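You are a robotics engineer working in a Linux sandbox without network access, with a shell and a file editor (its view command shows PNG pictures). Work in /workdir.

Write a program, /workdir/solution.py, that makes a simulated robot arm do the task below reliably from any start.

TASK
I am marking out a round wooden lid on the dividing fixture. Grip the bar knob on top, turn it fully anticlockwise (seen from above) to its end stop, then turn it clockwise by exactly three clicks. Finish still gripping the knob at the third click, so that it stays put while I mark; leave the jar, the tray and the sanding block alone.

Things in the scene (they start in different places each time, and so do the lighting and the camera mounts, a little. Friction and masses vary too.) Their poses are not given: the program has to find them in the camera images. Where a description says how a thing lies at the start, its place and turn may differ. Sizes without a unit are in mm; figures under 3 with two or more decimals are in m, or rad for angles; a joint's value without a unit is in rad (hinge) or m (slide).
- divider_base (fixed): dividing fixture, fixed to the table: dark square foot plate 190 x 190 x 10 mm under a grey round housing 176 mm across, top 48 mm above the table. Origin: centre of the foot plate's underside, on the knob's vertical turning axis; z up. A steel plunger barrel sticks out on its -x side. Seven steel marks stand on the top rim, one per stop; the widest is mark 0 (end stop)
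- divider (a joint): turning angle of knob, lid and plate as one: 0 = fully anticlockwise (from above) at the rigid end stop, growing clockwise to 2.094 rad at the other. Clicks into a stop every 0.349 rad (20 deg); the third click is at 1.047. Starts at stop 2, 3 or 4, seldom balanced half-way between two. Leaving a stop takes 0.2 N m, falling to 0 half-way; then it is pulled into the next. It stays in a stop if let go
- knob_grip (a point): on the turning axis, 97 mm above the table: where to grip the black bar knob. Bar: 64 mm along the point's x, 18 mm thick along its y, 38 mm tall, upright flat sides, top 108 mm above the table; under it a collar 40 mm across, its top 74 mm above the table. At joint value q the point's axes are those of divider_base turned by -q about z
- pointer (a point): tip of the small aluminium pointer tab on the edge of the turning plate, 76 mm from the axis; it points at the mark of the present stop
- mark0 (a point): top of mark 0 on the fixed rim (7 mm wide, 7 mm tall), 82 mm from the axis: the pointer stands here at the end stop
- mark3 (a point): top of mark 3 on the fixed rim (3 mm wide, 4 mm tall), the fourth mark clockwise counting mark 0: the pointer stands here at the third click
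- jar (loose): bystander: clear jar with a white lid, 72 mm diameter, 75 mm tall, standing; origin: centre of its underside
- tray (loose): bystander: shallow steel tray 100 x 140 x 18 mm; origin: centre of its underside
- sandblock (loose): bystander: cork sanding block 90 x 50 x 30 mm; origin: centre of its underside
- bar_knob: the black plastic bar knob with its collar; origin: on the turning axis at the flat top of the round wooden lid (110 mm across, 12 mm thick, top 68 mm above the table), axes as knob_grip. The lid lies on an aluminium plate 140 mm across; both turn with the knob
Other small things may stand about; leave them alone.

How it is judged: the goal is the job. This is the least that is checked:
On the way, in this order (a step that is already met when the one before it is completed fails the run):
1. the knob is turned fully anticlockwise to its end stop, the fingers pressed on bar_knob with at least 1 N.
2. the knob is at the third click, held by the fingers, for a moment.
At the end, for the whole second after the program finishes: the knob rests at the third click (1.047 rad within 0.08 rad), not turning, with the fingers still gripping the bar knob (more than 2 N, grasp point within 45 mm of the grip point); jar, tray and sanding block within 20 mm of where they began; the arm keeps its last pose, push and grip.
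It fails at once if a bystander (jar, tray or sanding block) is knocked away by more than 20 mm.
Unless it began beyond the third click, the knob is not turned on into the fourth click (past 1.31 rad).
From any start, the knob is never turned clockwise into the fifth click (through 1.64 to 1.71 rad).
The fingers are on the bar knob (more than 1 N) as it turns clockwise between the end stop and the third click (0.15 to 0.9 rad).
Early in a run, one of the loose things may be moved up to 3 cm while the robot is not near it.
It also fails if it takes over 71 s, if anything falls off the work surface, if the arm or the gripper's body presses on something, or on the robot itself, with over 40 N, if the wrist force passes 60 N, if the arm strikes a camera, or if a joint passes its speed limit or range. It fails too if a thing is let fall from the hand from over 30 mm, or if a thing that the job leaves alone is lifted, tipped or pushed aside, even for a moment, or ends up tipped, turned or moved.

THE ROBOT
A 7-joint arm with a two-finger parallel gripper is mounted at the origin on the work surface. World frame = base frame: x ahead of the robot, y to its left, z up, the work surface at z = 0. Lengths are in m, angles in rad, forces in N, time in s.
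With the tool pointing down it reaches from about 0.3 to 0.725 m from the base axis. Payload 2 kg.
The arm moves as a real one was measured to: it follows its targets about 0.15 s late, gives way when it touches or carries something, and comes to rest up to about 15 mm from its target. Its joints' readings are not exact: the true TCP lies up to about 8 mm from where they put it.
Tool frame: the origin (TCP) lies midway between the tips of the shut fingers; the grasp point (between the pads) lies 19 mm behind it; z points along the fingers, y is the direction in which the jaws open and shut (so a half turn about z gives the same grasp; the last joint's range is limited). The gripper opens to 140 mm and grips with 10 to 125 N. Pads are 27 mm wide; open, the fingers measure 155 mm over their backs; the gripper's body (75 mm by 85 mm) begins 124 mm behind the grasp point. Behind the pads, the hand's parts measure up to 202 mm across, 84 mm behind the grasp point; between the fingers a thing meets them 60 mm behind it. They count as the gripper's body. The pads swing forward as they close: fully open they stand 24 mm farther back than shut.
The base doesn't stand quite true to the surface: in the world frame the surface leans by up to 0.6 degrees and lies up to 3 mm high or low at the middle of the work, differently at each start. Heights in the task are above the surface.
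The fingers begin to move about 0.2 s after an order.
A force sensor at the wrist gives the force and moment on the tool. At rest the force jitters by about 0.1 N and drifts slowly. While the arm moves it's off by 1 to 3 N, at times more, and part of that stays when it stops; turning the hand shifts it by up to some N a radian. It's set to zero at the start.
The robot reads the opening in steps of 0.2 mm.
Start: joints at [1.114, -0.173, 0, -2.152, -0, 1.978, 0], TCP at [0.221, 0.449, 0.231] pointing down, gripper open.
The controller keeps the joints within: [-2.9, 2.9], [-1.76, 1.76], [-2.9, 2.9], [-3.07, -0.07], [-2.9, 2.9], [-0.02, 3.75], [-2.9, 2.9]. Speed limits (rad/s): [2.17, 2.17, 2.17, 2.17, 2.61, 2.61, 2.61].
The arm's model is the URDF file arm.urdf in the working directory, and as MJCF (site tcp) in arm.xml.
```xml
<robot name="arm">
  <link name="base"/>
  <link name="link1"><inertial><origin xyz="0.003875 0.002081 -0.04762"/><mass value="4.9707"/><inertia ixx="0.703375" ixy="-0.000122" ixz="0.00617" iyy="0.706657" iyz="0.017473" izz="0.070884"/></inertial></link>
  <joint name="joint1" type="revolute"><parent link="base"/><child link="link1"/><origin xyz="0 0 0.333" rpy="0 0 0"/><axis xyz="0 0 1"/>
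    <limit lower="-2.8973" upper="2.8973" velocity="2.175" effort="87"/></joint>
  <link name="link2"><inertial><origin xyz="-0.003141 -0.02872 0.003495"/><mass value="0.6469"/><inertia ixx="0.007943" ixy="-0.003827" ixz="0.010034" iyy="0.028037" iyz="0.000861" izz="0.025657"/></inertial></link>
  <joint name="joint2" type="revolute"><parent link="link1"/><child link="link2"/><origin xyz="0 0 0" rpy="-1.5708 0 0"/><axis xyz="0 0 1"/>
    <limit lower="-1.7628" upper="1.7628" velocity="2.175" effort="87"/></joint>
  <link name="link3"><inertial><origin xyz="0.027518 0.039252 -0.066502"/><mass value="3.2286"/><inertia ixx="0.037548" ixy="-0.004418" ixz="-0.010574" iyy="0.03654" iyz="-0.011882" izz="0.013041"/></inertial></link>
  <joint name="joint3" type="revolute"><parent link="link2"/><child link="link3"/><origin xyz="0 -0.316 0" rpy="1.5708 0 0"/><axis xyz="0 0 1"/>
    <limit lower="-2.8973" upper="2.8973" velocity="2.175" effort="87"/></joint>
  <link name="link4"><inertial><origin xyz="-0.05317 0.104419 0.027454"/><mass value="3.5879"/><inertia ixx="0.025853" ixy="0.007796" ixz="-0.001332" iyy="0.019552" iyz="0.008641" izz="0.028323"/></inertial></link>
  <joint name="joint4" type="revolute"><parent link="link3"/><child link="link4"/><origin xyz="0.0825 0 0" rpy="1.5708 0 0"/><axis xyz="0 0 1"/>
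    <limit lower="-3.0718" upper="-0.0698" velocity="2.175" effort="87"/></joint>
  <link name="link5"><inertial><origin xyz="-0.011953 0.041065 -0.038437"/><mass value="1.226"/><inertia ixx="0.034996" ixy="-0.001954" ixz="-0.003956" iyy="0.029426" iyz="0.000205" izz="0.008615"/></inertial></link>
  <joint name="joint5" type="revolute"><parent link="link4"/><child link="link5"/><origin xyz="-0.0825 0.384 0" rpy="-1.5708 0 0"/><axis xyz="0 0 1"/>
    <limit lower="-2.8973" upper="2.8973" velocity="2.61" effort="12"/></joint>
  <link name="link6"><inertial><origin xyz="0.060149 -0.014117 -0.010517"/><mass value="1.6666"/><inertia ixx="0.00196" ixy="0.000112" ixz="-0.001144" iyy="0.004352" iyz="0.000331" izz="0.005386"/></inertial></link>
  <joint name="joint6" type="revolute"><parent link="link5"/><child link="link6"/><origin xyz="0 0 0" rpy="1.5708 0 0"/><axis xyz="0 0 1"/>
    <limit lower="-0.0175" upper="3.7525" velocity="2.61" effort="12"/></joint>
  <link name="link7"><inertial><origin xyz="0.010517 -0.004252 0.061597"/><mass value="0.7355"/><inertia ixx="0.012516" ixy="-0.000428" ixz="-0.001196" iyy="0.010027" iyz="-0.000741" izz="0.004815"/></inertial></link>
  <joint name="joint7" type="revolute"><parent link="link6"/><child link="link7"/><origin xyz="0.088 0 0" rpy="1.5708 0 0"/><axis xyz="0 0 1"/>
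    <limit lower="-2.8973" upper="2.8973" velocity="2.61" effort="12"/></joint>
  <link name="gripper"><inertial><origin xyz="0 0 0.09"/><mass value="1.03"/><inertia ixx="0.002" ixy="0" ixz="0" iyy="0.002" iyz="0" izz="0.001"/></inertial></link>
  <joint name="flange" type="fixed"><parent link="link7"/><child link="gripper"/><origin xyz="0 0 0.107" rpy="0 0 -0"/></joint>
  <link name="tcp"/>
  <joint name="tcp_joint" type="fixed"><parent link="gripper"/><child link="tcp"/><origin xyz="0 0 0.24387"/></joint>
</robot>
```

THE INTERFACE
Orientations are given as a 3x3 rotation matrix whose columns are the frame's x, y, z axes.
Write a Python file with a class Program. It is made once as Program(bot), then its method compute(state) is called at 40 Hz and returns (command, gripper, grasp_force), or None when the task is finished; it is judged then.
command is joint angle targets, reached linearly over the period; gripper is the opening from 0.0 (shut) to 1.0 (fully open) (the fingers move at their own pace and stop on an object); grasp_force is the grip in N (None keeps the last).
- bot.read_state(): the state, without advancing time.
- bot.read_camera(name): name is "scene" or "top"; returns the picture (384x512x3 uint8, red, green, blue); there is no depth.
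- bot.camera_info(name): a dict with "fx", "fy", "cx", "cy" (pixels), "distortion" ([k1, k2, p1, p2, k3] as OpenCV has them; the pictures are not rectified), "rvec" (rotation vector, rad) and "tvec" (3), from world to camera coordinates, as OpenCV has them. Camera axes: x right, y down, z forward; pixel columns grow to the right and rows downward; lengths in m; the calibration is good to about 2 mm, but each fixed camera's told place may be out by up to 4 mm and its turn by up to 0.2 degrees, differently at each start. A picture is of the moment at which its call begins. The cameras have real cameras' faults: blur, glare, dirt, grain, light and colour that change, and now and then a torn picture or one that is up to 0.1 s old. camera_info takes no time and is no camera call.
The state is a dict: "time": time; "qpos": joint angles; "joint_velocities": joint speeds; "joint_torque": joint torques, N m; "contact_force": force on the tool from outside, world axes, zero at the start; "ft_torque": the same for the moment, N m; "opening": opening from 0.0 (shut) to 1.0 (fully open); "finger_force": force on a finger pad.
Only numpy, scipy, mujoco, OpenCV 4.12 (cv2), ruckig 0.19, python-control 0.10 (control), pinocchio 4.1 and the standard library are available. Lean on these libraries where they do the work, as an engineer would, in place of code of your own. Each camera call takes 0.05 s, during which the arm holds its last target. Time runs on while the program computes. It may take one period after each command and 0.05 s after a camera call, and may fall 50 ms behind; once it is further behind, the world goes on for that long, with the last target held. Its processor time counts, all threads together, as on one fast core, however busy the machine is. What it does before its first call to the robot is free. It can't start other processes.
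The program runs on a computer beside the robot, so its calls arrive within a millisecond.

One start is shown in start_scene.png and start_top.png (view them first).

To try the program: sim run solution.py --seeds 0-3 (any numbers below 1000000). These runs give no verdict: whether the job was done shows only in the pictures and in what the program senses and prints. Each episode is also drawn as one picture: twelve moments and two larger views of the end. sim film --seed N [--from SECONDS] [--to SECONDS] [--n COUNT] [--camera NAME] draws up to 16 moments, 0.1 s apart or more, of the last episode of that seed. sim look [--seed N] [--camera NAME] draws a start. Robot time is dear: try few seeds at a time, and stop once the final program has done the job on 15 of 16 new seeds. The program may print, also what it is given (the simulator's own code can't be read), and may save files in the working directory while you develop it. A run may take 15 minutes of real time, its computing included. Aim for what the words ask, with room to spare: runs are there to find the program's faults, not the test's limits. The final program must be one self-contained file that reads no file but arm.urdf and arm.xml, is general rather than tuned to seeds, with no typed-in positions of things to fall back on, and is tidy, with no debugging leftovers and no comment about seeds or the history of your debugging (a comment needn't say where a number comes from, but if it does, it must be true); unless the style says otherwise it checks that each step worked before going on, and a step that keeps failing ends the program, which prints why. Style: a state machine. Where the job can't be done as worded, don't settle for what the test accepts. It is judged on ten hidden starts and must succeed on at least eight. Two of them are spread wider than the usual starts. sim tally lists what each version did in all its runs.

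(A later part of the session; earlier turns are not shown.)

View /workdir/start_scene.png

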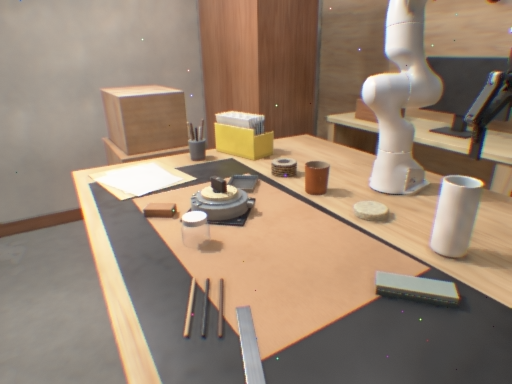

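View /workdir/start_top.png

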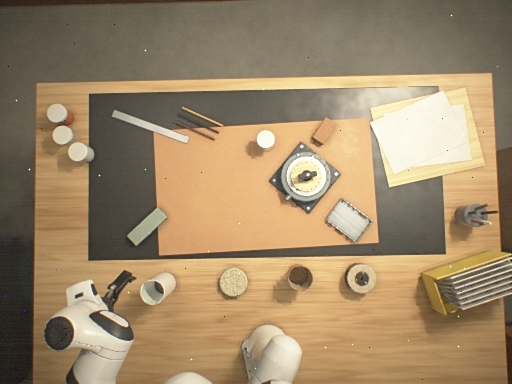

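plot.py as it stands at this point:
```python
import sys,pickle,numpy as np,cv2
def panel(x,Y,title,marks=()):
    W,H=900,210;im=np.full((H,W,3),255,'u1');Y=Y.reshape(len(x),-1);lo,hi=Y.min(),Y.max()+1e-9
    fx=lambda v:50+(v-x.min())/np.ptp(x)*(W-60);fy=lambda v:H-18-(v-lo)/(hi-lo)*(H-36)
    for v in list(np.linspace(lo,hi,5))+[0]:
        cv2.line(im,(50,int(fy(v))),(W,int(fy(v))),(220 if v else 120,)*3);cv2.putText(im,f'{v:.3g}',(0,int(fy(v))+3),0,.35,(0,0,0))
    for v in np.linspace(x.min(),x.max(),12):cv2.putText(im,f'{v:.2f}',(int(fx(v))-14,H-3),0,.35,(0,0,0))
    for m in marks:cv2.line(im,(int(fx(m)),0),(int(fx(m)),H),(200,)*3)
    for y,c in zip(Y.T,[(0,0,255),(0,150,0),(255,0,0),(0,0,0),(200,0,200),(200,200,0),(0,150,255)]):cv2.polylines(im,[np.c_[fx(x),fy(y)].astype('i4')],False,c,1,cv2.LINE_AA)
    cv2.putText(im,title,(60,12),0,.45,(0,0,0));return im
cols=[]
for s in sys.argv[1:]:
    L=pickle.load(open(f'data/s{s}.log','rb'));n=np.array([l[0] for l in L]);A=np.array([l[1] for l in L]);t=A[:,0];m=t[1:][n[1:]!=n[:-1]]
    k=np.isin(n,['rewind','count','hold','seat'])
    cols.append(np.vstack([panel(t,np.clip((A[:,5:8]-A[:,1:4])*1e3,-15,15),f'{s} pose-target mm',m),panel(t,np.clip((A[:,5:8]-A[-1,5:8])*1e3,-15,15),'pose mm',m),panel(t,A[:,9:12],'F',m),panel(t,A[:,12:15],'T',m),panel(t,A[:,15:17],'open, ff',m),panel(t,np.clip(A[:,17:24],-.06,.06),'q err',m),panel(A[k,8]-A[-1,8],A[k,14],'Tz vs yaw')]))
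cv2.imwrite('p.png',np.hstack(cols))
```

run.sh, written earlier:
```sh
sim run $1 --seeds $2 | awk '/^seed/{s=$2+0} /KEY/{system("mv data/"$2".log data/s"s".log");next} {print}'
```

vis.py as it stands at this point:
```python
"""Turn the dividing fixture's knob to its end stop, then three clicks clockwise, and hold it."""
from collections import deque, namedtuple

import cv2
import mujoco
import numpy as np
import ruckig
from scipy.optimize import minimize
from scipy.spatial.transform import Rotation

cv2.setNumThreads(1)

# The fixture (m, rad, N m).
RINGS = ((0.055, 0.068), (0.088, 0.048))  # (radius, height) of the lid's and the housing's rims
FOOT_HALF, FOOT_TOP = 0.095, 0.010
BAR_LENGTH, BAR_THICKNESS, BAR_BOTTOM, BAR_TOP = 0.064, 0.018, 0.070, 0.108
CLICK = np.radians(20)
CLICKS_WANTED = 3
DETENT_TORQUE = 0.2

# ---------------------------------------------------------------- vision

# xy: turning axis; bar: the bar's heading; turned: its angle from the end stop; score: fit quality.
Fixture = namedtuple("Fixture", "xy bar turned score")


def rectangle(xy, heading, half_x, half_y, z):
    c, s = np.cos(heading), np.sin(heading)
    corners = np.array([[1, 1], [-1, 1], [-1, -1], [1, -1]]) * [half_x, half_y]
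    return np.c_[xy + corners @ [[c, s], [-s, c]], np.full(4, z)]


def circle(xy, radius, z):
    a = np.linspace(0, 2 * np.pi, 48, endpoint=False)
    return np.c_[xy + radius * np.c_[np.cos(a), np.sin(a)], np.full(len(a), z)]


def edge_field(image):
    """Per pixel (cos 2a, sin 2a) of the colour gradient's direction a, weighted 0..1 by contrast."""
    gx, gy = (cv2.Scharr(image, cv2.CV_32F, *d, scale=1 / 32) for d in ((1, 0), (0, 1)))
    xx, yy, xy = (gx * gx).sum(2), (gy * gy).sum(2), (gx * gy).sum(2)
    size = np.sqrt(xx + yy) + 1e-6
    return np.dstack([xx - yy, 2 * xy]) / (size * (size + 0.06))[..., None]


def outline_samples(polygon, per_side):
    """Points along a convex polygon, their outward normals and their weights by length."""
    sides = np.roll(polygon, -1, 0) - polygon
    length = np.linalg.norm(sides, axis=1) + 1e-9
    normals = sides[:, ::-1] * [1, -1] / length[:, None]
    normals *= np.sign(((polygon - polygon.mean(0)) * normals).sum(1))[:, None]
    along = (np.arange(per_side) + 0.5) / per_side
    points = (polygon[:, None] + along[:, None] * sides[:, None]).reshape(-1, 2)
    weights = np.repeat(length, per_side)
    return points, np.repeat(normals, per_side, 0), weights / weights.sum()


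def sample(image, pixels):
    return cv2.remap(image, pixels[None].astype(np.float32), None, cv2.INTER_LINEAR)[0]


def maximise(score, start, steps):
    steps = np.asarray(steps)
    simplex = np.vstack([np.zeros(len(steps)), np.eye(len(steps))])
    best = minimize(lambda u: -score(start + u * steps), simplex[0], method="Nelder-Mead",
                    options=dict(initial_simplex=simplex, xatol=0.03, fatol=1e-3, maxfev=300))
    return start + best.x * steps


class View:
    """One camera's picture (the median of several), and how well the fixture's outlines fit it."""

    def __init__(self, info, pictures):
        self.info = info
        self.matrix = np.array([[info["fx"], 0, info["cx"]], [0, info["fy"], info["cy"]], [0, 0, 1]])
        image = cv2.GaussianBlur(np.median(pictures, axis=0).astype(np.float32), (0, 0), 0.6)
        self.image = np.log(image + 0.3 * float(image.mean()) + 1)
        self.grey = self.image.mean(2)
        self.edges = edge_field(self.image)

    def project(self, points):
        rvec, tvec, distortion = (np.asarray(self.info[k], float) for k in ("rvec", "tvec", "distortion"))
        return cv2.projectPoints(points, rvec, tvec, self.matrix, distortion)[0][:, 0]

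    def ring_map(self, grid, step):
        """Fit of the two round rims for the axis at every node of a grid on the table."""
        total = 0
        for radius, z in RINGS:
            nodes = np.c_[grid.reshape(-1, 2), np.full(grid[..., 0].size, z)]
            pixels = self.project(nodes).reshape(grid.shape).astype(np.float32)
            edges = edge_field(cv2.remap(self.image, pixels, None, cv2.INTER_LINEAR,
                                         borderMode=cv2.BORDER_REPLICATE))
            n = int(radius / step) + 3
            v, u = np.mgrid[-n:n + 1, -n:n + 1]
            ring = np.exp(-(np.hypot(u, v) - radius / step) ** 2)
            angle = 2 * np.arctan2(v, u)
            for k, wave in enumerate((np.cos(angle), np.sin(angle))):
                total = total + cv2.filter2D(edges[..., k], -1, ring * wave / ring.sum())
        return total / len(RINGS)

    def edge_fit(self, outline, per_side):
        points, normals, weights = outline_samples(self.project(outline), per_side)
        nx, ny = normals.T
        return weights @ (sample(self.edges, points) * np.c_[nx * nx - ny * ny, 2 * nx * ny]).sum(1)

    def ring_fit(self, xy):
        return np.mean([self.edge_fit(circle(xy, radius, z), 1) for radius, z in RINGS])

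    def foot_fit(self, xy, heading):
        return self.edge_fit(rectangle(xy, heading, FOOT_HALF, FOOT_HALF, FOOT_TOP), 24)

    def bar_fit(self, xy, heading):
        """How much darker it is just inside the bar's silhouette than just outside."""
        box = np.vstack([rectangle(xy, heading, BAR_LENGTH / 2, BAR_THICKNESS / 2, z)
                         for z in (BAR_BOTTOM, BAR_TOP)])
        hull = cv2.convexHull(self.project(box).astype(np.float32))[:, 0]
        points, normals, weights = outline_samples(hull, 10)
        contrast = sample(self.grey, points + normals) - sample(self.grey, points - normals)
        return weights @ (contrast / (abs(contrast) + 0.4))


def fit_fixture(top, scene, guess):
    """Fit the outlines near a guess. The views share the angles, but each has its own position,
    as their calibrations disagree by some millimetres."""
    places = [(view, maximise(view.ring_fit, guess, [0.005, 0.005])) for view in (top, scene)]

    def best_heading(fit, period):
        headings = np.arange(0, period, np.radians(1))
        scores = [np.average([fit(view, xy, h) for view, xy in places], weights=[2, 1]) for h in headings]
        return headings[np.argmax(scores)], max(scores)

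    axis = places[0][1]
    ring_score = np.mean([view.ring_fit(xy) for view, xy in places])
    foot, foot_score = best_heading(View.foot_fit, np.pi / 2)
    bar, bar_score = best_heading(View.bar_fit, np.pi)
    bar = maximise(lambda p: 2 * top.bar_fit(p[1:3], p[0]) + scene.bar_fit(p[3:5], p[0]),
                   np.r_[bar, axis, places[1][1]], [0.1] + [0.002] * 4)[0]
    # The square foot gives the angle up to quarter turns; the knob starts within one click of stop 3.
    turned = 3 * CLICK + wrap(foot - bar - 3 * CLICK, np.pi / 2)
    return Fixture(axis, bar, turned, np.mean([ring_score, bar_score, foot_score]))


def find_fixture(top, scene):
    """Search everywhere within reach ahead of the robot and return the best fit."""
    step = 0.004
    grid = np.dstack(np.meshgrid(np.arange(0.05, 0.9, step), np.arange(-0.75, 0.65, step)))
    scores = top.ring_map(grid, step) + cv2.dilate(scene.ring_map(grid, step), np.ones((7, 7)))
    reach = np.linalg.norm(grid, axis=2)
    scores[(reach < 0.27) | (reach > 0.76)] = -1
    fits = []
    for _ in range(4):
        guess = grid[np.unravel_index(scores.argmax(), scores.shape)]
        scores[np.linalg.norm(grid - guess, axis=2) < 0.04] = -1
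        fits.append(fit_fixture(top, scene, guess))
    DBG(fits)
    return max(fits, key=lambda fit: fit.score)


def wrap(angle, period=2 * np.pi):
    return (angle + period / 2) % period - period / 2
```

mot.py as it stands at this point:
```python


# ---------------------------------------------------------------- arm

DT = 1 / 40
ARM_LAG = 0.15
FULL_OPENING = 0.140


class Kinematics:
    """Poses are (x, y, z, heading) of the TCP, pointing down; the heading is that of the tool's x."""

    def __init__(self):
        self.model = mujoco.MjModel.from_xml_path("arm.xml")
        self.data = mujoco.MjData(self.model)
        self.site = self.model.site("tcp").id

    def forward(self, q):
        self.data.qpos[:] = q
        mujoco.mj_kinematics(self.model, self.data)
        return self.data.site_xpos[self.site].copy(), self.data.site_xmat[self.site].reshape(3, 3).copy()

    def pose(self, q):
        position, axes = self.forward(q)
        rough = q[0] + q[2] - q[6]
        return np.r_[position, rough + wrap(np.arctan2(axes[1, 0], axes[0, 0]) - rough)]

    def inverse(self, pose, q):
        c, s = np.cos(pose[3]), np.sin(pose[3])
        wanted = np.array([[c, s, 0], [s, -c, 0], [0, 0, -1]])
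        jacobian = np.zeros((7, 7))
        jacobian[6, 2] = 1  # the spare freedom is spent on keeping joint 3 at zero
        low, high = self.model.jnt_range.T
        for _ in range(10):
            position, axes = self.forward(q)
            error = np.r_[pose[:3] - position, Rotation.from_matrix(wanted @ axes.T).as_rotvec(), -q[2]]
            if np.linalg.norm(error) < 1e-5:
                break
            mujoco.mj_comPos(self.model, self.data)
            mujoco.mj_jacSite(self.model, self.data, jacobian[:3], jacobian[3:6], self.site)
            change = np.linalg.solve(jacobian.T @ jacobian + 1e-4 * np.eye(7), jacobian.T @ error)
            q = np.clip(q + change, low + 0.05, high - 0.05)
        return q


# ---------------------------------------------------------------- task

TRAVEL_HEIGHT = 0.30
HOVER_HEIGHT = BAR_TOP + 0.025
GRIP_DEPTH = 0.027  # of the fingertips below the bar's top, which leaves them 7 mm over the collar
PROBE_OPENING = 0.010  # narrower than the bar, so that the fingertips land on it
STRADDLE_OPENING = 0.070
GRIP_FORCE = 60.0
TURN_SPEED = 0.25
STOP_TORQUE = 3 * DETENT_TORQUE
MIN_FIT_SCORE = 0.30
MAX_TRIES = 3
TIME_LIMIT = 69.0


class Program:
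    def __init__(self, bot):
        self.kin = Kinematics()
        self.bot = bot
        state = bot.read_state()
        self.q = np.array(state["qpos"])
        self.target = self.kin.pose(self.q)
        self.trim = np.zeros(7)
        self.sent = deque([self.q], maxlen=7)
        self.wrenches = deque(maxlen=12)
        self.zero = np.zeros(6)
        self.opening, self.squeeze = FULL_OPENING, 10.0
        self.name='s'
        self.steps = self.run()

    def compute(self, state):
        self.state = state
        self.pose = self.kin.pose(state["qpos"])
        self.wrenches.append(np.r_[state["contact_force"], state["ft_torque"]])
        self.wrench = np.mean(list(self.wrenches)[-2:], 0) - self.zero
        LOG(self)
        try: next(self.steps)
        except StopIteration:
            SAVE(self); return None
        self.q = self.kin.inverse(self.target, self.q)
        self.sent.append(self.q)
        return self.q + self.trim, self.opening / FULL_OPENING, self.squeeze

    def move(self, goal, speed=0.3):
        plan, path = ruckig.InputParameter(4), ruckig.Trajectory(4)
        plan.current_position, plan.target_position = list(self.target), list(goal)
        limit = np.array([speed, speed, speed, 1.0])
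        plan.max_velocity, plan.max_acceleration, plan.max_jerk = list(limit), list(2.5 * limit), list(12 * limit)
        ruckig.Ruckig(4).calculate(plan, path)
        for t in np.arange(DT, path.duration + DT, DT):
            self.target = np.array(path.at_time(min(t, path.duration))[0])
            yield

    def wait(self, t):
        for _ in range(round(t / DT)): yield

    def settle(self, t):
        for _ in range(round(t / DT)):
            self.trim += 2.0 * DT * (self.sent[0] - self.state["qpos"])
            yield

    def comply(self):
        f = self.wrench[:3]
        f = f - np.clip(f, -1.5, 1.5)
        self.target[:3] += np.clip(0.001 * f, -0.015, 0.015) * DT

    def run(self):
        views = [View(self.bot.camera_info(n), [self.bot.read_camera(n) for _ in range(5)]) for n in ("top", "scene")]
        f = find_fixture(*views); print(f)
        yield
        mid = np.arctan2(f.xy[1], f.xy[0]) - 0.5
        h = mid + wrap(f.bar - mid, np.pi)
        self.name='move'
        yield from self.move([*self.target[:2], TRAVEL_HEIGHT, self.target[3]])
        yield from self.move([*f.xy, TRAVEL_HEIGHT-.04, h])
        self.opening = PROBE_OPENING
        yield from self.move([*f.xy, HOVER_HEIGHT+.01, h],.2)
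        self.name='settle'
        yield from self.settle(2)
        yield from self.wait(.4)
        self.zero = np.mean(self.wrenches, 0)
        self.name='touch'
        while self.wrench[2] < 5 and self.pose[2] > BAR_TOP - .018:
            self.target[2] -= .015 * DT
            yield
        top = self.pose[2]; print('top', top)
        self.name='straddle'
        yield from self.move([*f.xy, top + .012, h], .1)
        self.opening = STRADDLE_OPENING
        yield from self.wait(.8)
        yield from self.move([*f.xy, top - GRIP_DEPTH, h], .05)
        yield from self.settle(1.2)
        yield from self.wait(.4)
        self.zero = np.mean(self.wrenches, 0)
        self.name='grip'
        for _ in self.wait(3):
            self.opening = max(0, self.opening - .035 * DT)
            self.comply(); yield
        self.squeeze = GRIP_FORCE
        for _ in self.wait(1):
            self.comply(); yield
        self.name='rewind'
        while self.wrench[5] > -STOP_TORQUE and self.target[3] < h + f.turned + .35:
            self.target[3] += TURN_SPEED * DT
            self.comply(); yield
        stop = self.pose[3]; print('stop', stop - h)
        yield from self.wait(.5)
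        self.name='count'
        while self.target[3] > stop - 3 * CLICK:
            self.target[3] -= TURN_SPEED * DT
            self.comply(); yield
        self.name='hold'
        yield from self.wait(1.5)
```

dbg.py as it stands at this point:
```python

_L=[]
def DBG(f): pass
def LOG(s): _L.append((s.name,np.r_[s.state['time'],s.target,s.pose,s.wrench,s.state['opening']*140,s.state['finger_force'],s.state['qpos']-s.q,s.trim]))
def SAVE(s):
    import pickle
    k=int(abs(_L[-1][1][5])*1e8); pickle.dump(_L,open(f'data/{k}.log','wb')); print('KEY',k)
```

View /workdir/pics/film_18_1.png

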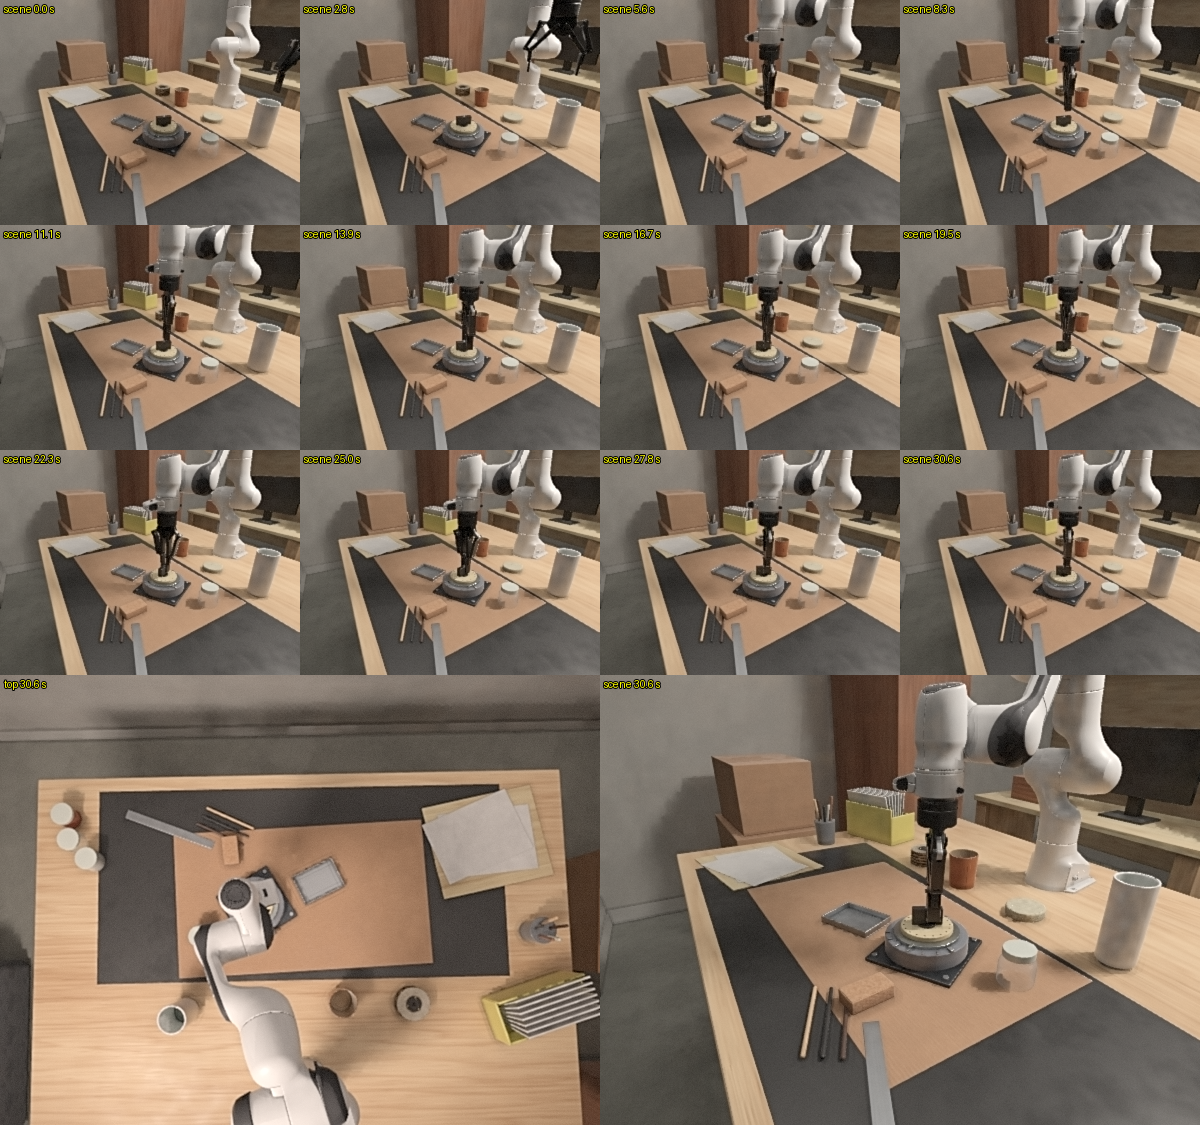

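```bash
cd /workdir; python3 - <<'E'
s=open('vis.py').read().replace("    DBG(fits)\n","")
s=s.replace('''    axis = places[0][1]
''','''    top_xy, scene_xy = (xy for _, xy in places)
    # The oblique view is a good judge of position only across its line of sight.
    sight = scene_xy - scene.position()[:2]
    across = np.array([-sight[1], sight[0]]) / np.linalg.norm(sight)
    axis = top_xy + across * np.clip(across @ (scene_xy - top_xy) / 2, -0.008, 0.008)
''').replace("np.r_[bar, axis, places[1][1]]","np.r_[bar, top_xy, scene_xy]")
s=s.replace('''        self.info = info
''','''        self.rvec, self.tvec, self.distortion = (
            np.array(info[key], float) for key in ("rvec", "tvec", "distortion"))
''').replace('''    def project(self, points):
        rvec, tvec, distortion = (np.asarray(self.info[k], float) for k in ("rvec", "tvec", "distortion"))
        return cv2.projectPoints(points, rvec, tvec, self.matrix, distortion)[0][:, 0]
''','''    def position(self):
        return -Rotation.from_rotvec(self.rvec).inv().apply(self.tvec)

    def project(self, points):
        return cv2.projectPoints(points, self.rvec, self.tvec, self.matrix, self.distortion)[0][:, 0]
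''').replace("import deque, namedtuple","import Counter, deque, namedtuple")
w='''

def wrap(angle, period=2 * np.pi):
    return (angle + period / 2) % period - period / 2
'''
s=s.replace(w,'').replace("DETENT_TORQUE = 0.2\n","DETENT_TORQUE = 0.2\n"+w+"\n")
s=s.replace('''and hold it."""''','''and hold it.

The cameras find the fixture and the bar's heading. The rest goes by feel: the fingertips touch
the bar to learn its height, and the wrist's torque tells the end stop and each click.

States: look -> approach -> probe -> straddle -> grip -> rewind -> count -> seat.
A failed check leads to another try, by way of `withdraw` if the grip has to be made anew.
"""''')
m=open('mot.py').read().split('# ---------------------------------------------------------------- task')[0]
open('head.py','w').write(s+m)
E
cat > tail.py <<'E'
class StepFailed(Exception):
    """A state's check failed. `retry` is the state to go on from; None asks for a fresh grip."""

    def __init__(self, reason, retry=None):
        super().__init__(reason)
        self.retry = retry


class Arm:
    """Senses and commands the robot. Its generator methods yield once per control period."""

    def __init__(self, state):
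        self.kinematics = Kinematics()
        self.q = np.array(state["qpos"])
        self.target = self.kinematics.pose(self.q)
        self.trim = np.zeros(7)  # joint offsets that cancel the servos' sag and friction
        self.sent = deque([self.q], maxlen=round(ARM_LAG / DT) + 1)
        self.readings = deque(maxlen=12)
        self.zero = np.zeros(4)
        self.opening, self.squeeze = FULL_OPENING, LIGHT_SQUEEZE
        self.sense(state)

    def sense(self, state):
        self.state = state
        self.pose = self.kinematics.pose(state["qpos"])
        self.gap = state["opening"] * FULL_OPENING
        self.readings.append(np.r_[state["contact_force"], state["ft_torque"][2]])
        load = np.mean(list(self.readings)[-2:], axis=0) - self.zero
        self.force, self.torque = load[:3], load[3]

    def command(self):
        change = self.kinematics.inverse(self.target, self.q) - self.q
        self.q = self.q + change / max(1, abs(change).max() / (MAX_JOINT_SPEED * DT))
        self.sent.append(self.q)
        return self.q + self.trim, self.opening / FULL_OPENING, self.squeeze

    def correct(self):
        """One period of integral action on the joints' error; for free space only."""
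        self.trim = np.clip(self.trim + 2.0 * DT * (self.sent[0] - self.state["qpos"]), -0.08, 0.08)

    def comply(self):
        """One period of giving way to the wrist force, so that the knob's bearing guides the hand."""
        excess = self.force - np.clip(self.force, -1.5, 1.5)
        self.target[:3] += np.clip(0.0012 * excess, -0.015, 0.015) * DT

    def move(self, goal, speed, force_limit=20.0):
        plan, path = ruckig.InputParameter(4), ruckig.Trajectory(4)
        plan.current_position, plan.target_position = list(self.target), list(goal)
        limit = np.array([speed, speed, speed, 1.0])
        plan.max_velocity, plan.max_acceleration, plan.max_jerk = (list(k * limit) for k in (1, 2.5, 12))
        plan.synchronization = ruckig.Synchronization.Phase
        ruckig.Ruckig(4).calculate(plan, path)
        for t in np.arange(DT, path.duration + DT, DT):
            if np.linalg.norm(self.force) > force_limit:
                raise StepFailed("the hand met something on its way")
            self.target = np.array(path.at_time(min(t, path.duration))[0])
            yield

    def move_to_height(self, z, speed, force_limit=20.0):
        yield from self.move([*self.target[:2], z, self.target[3]], speed, force_limit)

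    def settle(self):
        """Close in on the target, come to rest, and zero the force sensor."""
        for _ in ticks(1.2):
            if np.linalg.norm(self.force) > 15:
                raise StepFailed("the hand is pressing on something")
            self.correct()
            yield
        yield from ticks(0.5)
        if np.linalg.norm(self.pose[:3] - self.target[:3]) > 0.008:
            raise StepFailed("the arm did not reach its target")
        self.zero = np.mean(self.readings, axis=0)

    def set_fingers(self, opening):
        self.opening, self.squeeze = opening, LIGHT_SQUEEZE
        for _ in ticks(2.5):
            if abs(self.gap - opening) < 0.002:
                return
            yield
        raise StepFailed("the fingers did not reach their opening")


def ticks(seconds):
    return range(round(seconds / DT))


# ---------------------------------------------------------------- task

MIN_FIT_SCORE = 0.27
TRAVEL_HEIGHT = 0.30
HEIGHT_DOUBT = 0.018  # how far from its nominal height the bar's top may be felt
GRIP_DEPTH = 0.027  # of the fingertips below the bar's top, which leaves them 7 mm over the collar
GRIP_LEAD = 0.04  # anticlockwise, so that closing on a misjudged bar nudges it the harmless way
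GRIP_SQUEEZE = 60.0
PROBE_OPENING = 0.010  # narrower than the bar, so that the fingertips land on it
PROBE_SHIFTS = (0.0, 0.016, -0.016)  # across the bar
STRADDLE_OPENING = 0.080
TURN_SPEED, CREEP_SPEED = 0.25, 0.10
STOP_TORQUE = 2.5 * DETENT_TORQUE
CLICK_SWING = 0.8 * DETENT_TORQUE
MAX_TRIES = 3
TIME_LIMIT = 69.0


class ClickCounter:
    """Counts the teeth of the torque's sawtooth: between two stops, resistance gives way to pull."""

    def __init__(self):
        self.count, self.resisting, self.extreme = 0, True, -np.inf

    def update(self, resistance):
        self.extreme = (max if self.resisting else min)(self.extreme, resistance)
        if abs(resistance - self.extreme) > CLICK_SWING:
            self.count += self.resisting
            self.resisting, self.extreme = not self.resisting, resistance


class Program:
    """The state machine. A state is a generator that yields each period and returns the next state."""

    def __init__(self, bot):
        self.bot = bot
        self.arm = Arm(bot.read_state())
        self.home = self.arm.target.copy()
        self.fixture = None
        self.bar_top = None  # the TCP's height when it touches the bar
        self.third_click = None  # the hand's heading with the knob at the third click
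        self.current = self.look
        self.machine = self.run()

    def compute(self, state):
        if state["time"] > TIME_LIMIT:
            print(f"Giving up in {self.current.__name__}: out of time.")
            return None
        self.arm.sense(state)
        try:
            next(self.machine)
        except StopIteration:
            return None
        return self.arm.command()

    def run(self):
        failures = Counter()
        while self.current:
            name = self.current.__name__
            try:
                self.current = yield from self.current()
            except StepFailed as failure:
                failures[name] += 1
                if failures[name] >= MAX_TRIES:
                    print(f"Giving up in {name}: {failure}.")
                    return
                print(f"Trying again after {name}: {failure}.")
                self.current = failure.retry or self.withdraw

    def look(self):
        yield from ticks(0.1)
        views = [View(self.bot.camera_info(name), [self.bot.read_camera(name) for _ in range(9)])
                 for name in ("top", "scene")]
        self.fixture = find_fixture(*views)
        yield
        if self.fixture.score < MIN_FIT_SCORE:
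            raise StepFailed("the fixture is not to be seen", self.look)
        return self.approach

    def approach(self):
        arm, fixture = self.arm, self.fixture
        # Of the two equal grips, take the one that keeps the last joint nearer to mid-range.
        neutral = np.arctan2(fixture.xy[1], fixture.xy[0]) - (fixture.turned - 2 * CLICK)
        heading = neutral + wrap(fixture.bar + GRIP_LEAD - neutral, np.pi)
        yield from arm.move_to_height(TRAVEL_HEIGHT, 0.3)
        yield from arm.move([*fixture.xy, TRAVEL_HEIGHT - 0.04, heading], 0.3)
        yield from arm.set_fingers(PROBE_OPENING)
        yield from arm.move_to_height(BAR_TOP + 2 * HEIGHT_DOUBT, 0.15)
        return self.probe

    def probe(self):
        """Touch the bar's top lightly to learn its height as the arm reads it."""
        arm, hover = self.arm, self.arm.target.copy()
        across = np.array([-np.sin(hover[3]), np.cos(hover[3]), 0, 0])
        for shift in PROBE_SHIFTS:
            yield from arm.move(hover + shift * across, 0.1)
            yield from arm.settle()
            while arm.force[2] < 3.5 and arm.target[2] > BAR_TOP - HEIGHT_DOUBT - 0.003:
                arm.target[2] -= 0.012 * DT
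                arm.correct()
                yield
            if arm.force[2] >= 3.5 and abs(arm.pose[2] - BAR_TOP) < HEIGHT_DOUBT:
                self.bar_top = arm.pose[2]
                return self.straddle
            yield from arm.move_to_height(hover[2], 0.1)
        raise StepFailed("the bar's top was not felt")

    def straddle(self):
        arm = self.arm
        yield from arm.move_to_height(self.bar_top + 0.014, 0.1)
        yield from arm.set_fingers(STRADDLE_OPENING)
        yield from arm.move_to_height(self.bar_top - GRIP_DEPTH, 0.04, force_limit=8.0)
        yield from arm.settle()
        return self.grip

    def grip(self):
        """Close slowly and lightly, letting the bar centre the hand, and only then squeeze."""
        arm = self.arm
        for _ in ticks(3.0):
            arm.opening = max(0.0, arm.opening - 0.035 * DT)
            arm.comply()
            yield
        for _ in ticks(1.0):
            arm.squeeze = min(GRIP_SQUEEZE, arm.squeeze + 100 * DT)
            arm.comply()
            yield
        self.check_grip()
        return self.rewind

    def rewind(self):
        """Turn anticlockwise until the knob steadily resists far more than any click does."""
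        arm = self.arm
        start = arm.pose[3]
        if self.third_click is None:
            expected, least = start + self.fixture.turned - GRIP_LEAD, start + CLICK
        else:
            expected, least = self.third_click + CLICKS_WANTED * CLICK, start
        while -arm.torque < STOP_TORQUE:
            if arm.target[3] - start > 5.2 * CLICK:
                raise StepFailed("no end stop was felt")
            yield self.turn(TURN_SPEED if arm.target[3] < expected - 0.15 else CREEP_SPEED)
        blocked = arm.pose[3]
        for _ in ticks(0.5):
            yield self.turn(0.0)
        if blocked < least:
            raise StepFailed("the knob jammed short of where the end stop can be")
        if -arm.torque < 0.8 * STOP_TORQUE or arm.pose[3] - blocked > 0.05:
            raise StepFailed("the knob gave way at what felt like the end stop")
        return self.count

    def count(self):
        """Turn clockwise by three clicks' angle, and check it against the clicks felt."""
        arm, clicks = self.arm, ClickCounter()
        # The angle counts from where the grip has unwound and no longer presses on the end stop.
        for _ in ticks(1.5):
            if arm.torque > -DETENT_TORQUE / 4:
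                break
            yield self.turn(-CREEP_SPEED)
        else:
            raise StepFailed("the knob did not come free of the end stop")
        self.third_click = arm.pose[3] - CLICKS_WANTED * CLICK
        while (left := arm.target[3] - self.third_click) > 0.002:
            clicks.update(arm.torque)
            yield self.turn(-min(TURN_SPEED, 4 * left))
        if clicks.count != CLICKS_WANTED:
            raise StepFailed(f"{clicks.count} clicks were felt", self.rewind)
        return self.seat

    def seat(self):
        """Take up what the wrist lags behind, and check that the knob rests in the click."""
        arm = self.arm
        for _ in ticks(1.5):
            yield self.turn(1.5 * (self.third_click - arm.pose[3]))
        yield from ticks(0.5)
        before = arm.pose[3]
        yield from ticks(0.5)
        self.check_grip()
        error = self.third_click - arm.pose[3]
        if abs(error) > 0.025 or abs(arm.pose[3] - before) > 0.005:
            raise StepFailed("the knob is not at rest in the third click", self.seat)
        print(f"Holding the knob at the third click, {CLICKS_WANTED * CLICK + error:.3f} rad from the "
              f"end stop, with {arm.state['finger_force']:.0f} N.")
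        return None

    def withdraw(self):
        """Let go and clear the cameras' view, to begin afresh."""
        arm = self.arm
        self.third_click = None
        arm.target, arm.trim = arm.pose.copy(), np.zeros(7)
        yield from arm.set_fingers(STRADDLE_OPENING)
        yield from arm.move_to_height(TRAVEL_HEIGHT - 0.04, 0.15, force_limit=35.0)
        yield from arm.move([*self.home[:2], TRAVEL_HEIGHT, self.home[3]], 0.3)
        return self.look

    def turn(self, speed):
        """One period of turning the gripped knob, anticlockwise if the speed is positive."""
        self.check_grip()
        self.arm.target[3] += speed * DT
        self.arm.comply()

    def check_grip(self):
        arm = self.arm
        if abs(arm.gap - BAR_THICKNESS) > 0.006 or arm.state["finger_force"] < GRIP_SQUEEZE / 3:
            raise StepFailed("the bar is not held between the fingers")
        if np.linalg.norm(arm.force) > 35:
            raise StepFailed("the hand is straining against the fixture")
E
sed -i 's/^FULL_OPENING = 0.140/MAX_JOINT_SPEED = 1.6\nFULL_OPENING = 0.140\nLIGHT_SQUEEZE = 10.0/' head.py
cat head.py tail.py > solution.py
cat > dbg.py <<'E'

_P=Program
class Program(_P):
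    L=[]
    def compute(s,st):
        n=s.current.__name__; r=_P.compute(s,st); a=s.arm
        s.L.append((n,np.r_[st['time'],a.target,a.pose,a.force,0,0,a.torque,a.gap*1e3,st['finger_force'],st['qpos']-a.q,st['qpos']]))
        if r is None:
            import pickle
            k=int(abs(a.pose[0])*1e8); pickle.dump(s.L,open(f'data/{k}.log','wb')); print('KEY',k)
            f=s.fixture; N=np.array([l[0] for l in s.L]);A=np.array([l[1] for l in s.L]);B=A[N=='count']
            c,sn=np.cos(B[:,8]),np.sin(B[:,8]);o=c*0+1
            x=np.linalg.lstsq(np.r_[np.c_[o,0*o,c,-sn],np.c_[0*o,o,sn,c]],np.r_[B[:,5],B[:,6]],rcond=None)[0]
            print('xy',f.xy.round(3),'score %.2f turned %.0f top %.1f'%(f.score,np.degrees(f.turned),s.bar_top*1e3),'axis err',((x[:2]-f.xy)*1e3).round(1),'ecc',(x[2:]*1e3).round(1),'q by foot %.3f Tz %.2f'%(wrap(f.bar+f.turned-a.pose[3]-1,np.pi)+1,a.torque),'q7',A[:,30].min().round(2),A[:,30].max().round(2),'Tmin %.2f'%A[:,14].min())
        return r
E
cat solution.py dbg.py > exp.py; for s in 3 9 11 12; do sh run.sh exp.py $s; done; python3 plot.py 9 11
```

View /workdir/p.png

```text
seed 3: ran (34.93 s, 0.5 s of it while the program computed)
  peaks (forces smoothed over 0.04 s; joint_speed as a share of its limit): {'wrist_N': 5.35, 'joint_speed': 0.41}
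  printed:
    Holding the knob at the third click, 1.046 rad from the end stop, with 59 N.
    xy [ 0.439 -0.217] score 0.42 turned 38 top 106.9 axis err [ 2.3 -0.8] ecc [-2. -0.] q by foot 1.043 Tz -0.03 q7 -0.73 0.33 Tmin -0.73
seed 3 drawn, picture: /workdir/pics/film_19_3.png
1 run
seed 9: ran (37.49 s, 0.54 s of it while the program computed)
  peaks (forces smoothed over 0.04 s; joint_speed as a share of its limit): {'wrist_N': 8.25, 'joint_speed': 0.33}
  printed:
    Holding the knob at the third click, 1.046 rad from the end stop, with 58 N.
    xy [ 0.618 -0.081] score 0.44 turned 89 top 110.6 axis err [ 6.  -5.1] ecc [-7.3 -0.4] q by foot 1.089 Tz -0.03 q7 -0.68 0.8 Tmin -0.72
seed 9 drawn, picture: /workdir/pics/film_20_9.png
1 run
seed 11: ran (35.18 s, 0.56 s of it while the program computed)
  peaks (forces smoothed over 0.04 s; joint_speed as a share of its limit): {'wrist_N': 6.75, 'joint_speed': 0.25}
  printed:
    Holding the knob at the third click, 1.047 rad from the end stop, with 59 N.
    xy [0.504 0.113] score 0.38 turned 46 top 107.9 axis err [11.7  3.8] ecc [0.6 0.1] q by foot 1.084 Tz -0.01 q7 -0.0 1.86 Tmin -0.74
seed 11 drawn, picture: /workdir/pics/film_21_11.png
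1 run
seed 12: ran (35.98 s, 0.56 s of it while the program computed)
  peaks (forces smoothed over 0.04 s; joint_speed as a share of its limit): {'wrist_N': 8.43, 'joint_speed': 0.25}
  printed:
    Holding the knob at the third click, 1.047 rad from the end stop, with 58 N.
    xy [0.423 0.164] score 0.41 turned 59 top 110.7 axis err [ 5.1 -0.6] ecc [-3.4 -0.2] q by foot 1.049 Tz -0.01 q7 -0.0 1.34 Tmin -0.72
seed 12 drawn, picture: /workdir/pics/film_22_12.png
1 run
```

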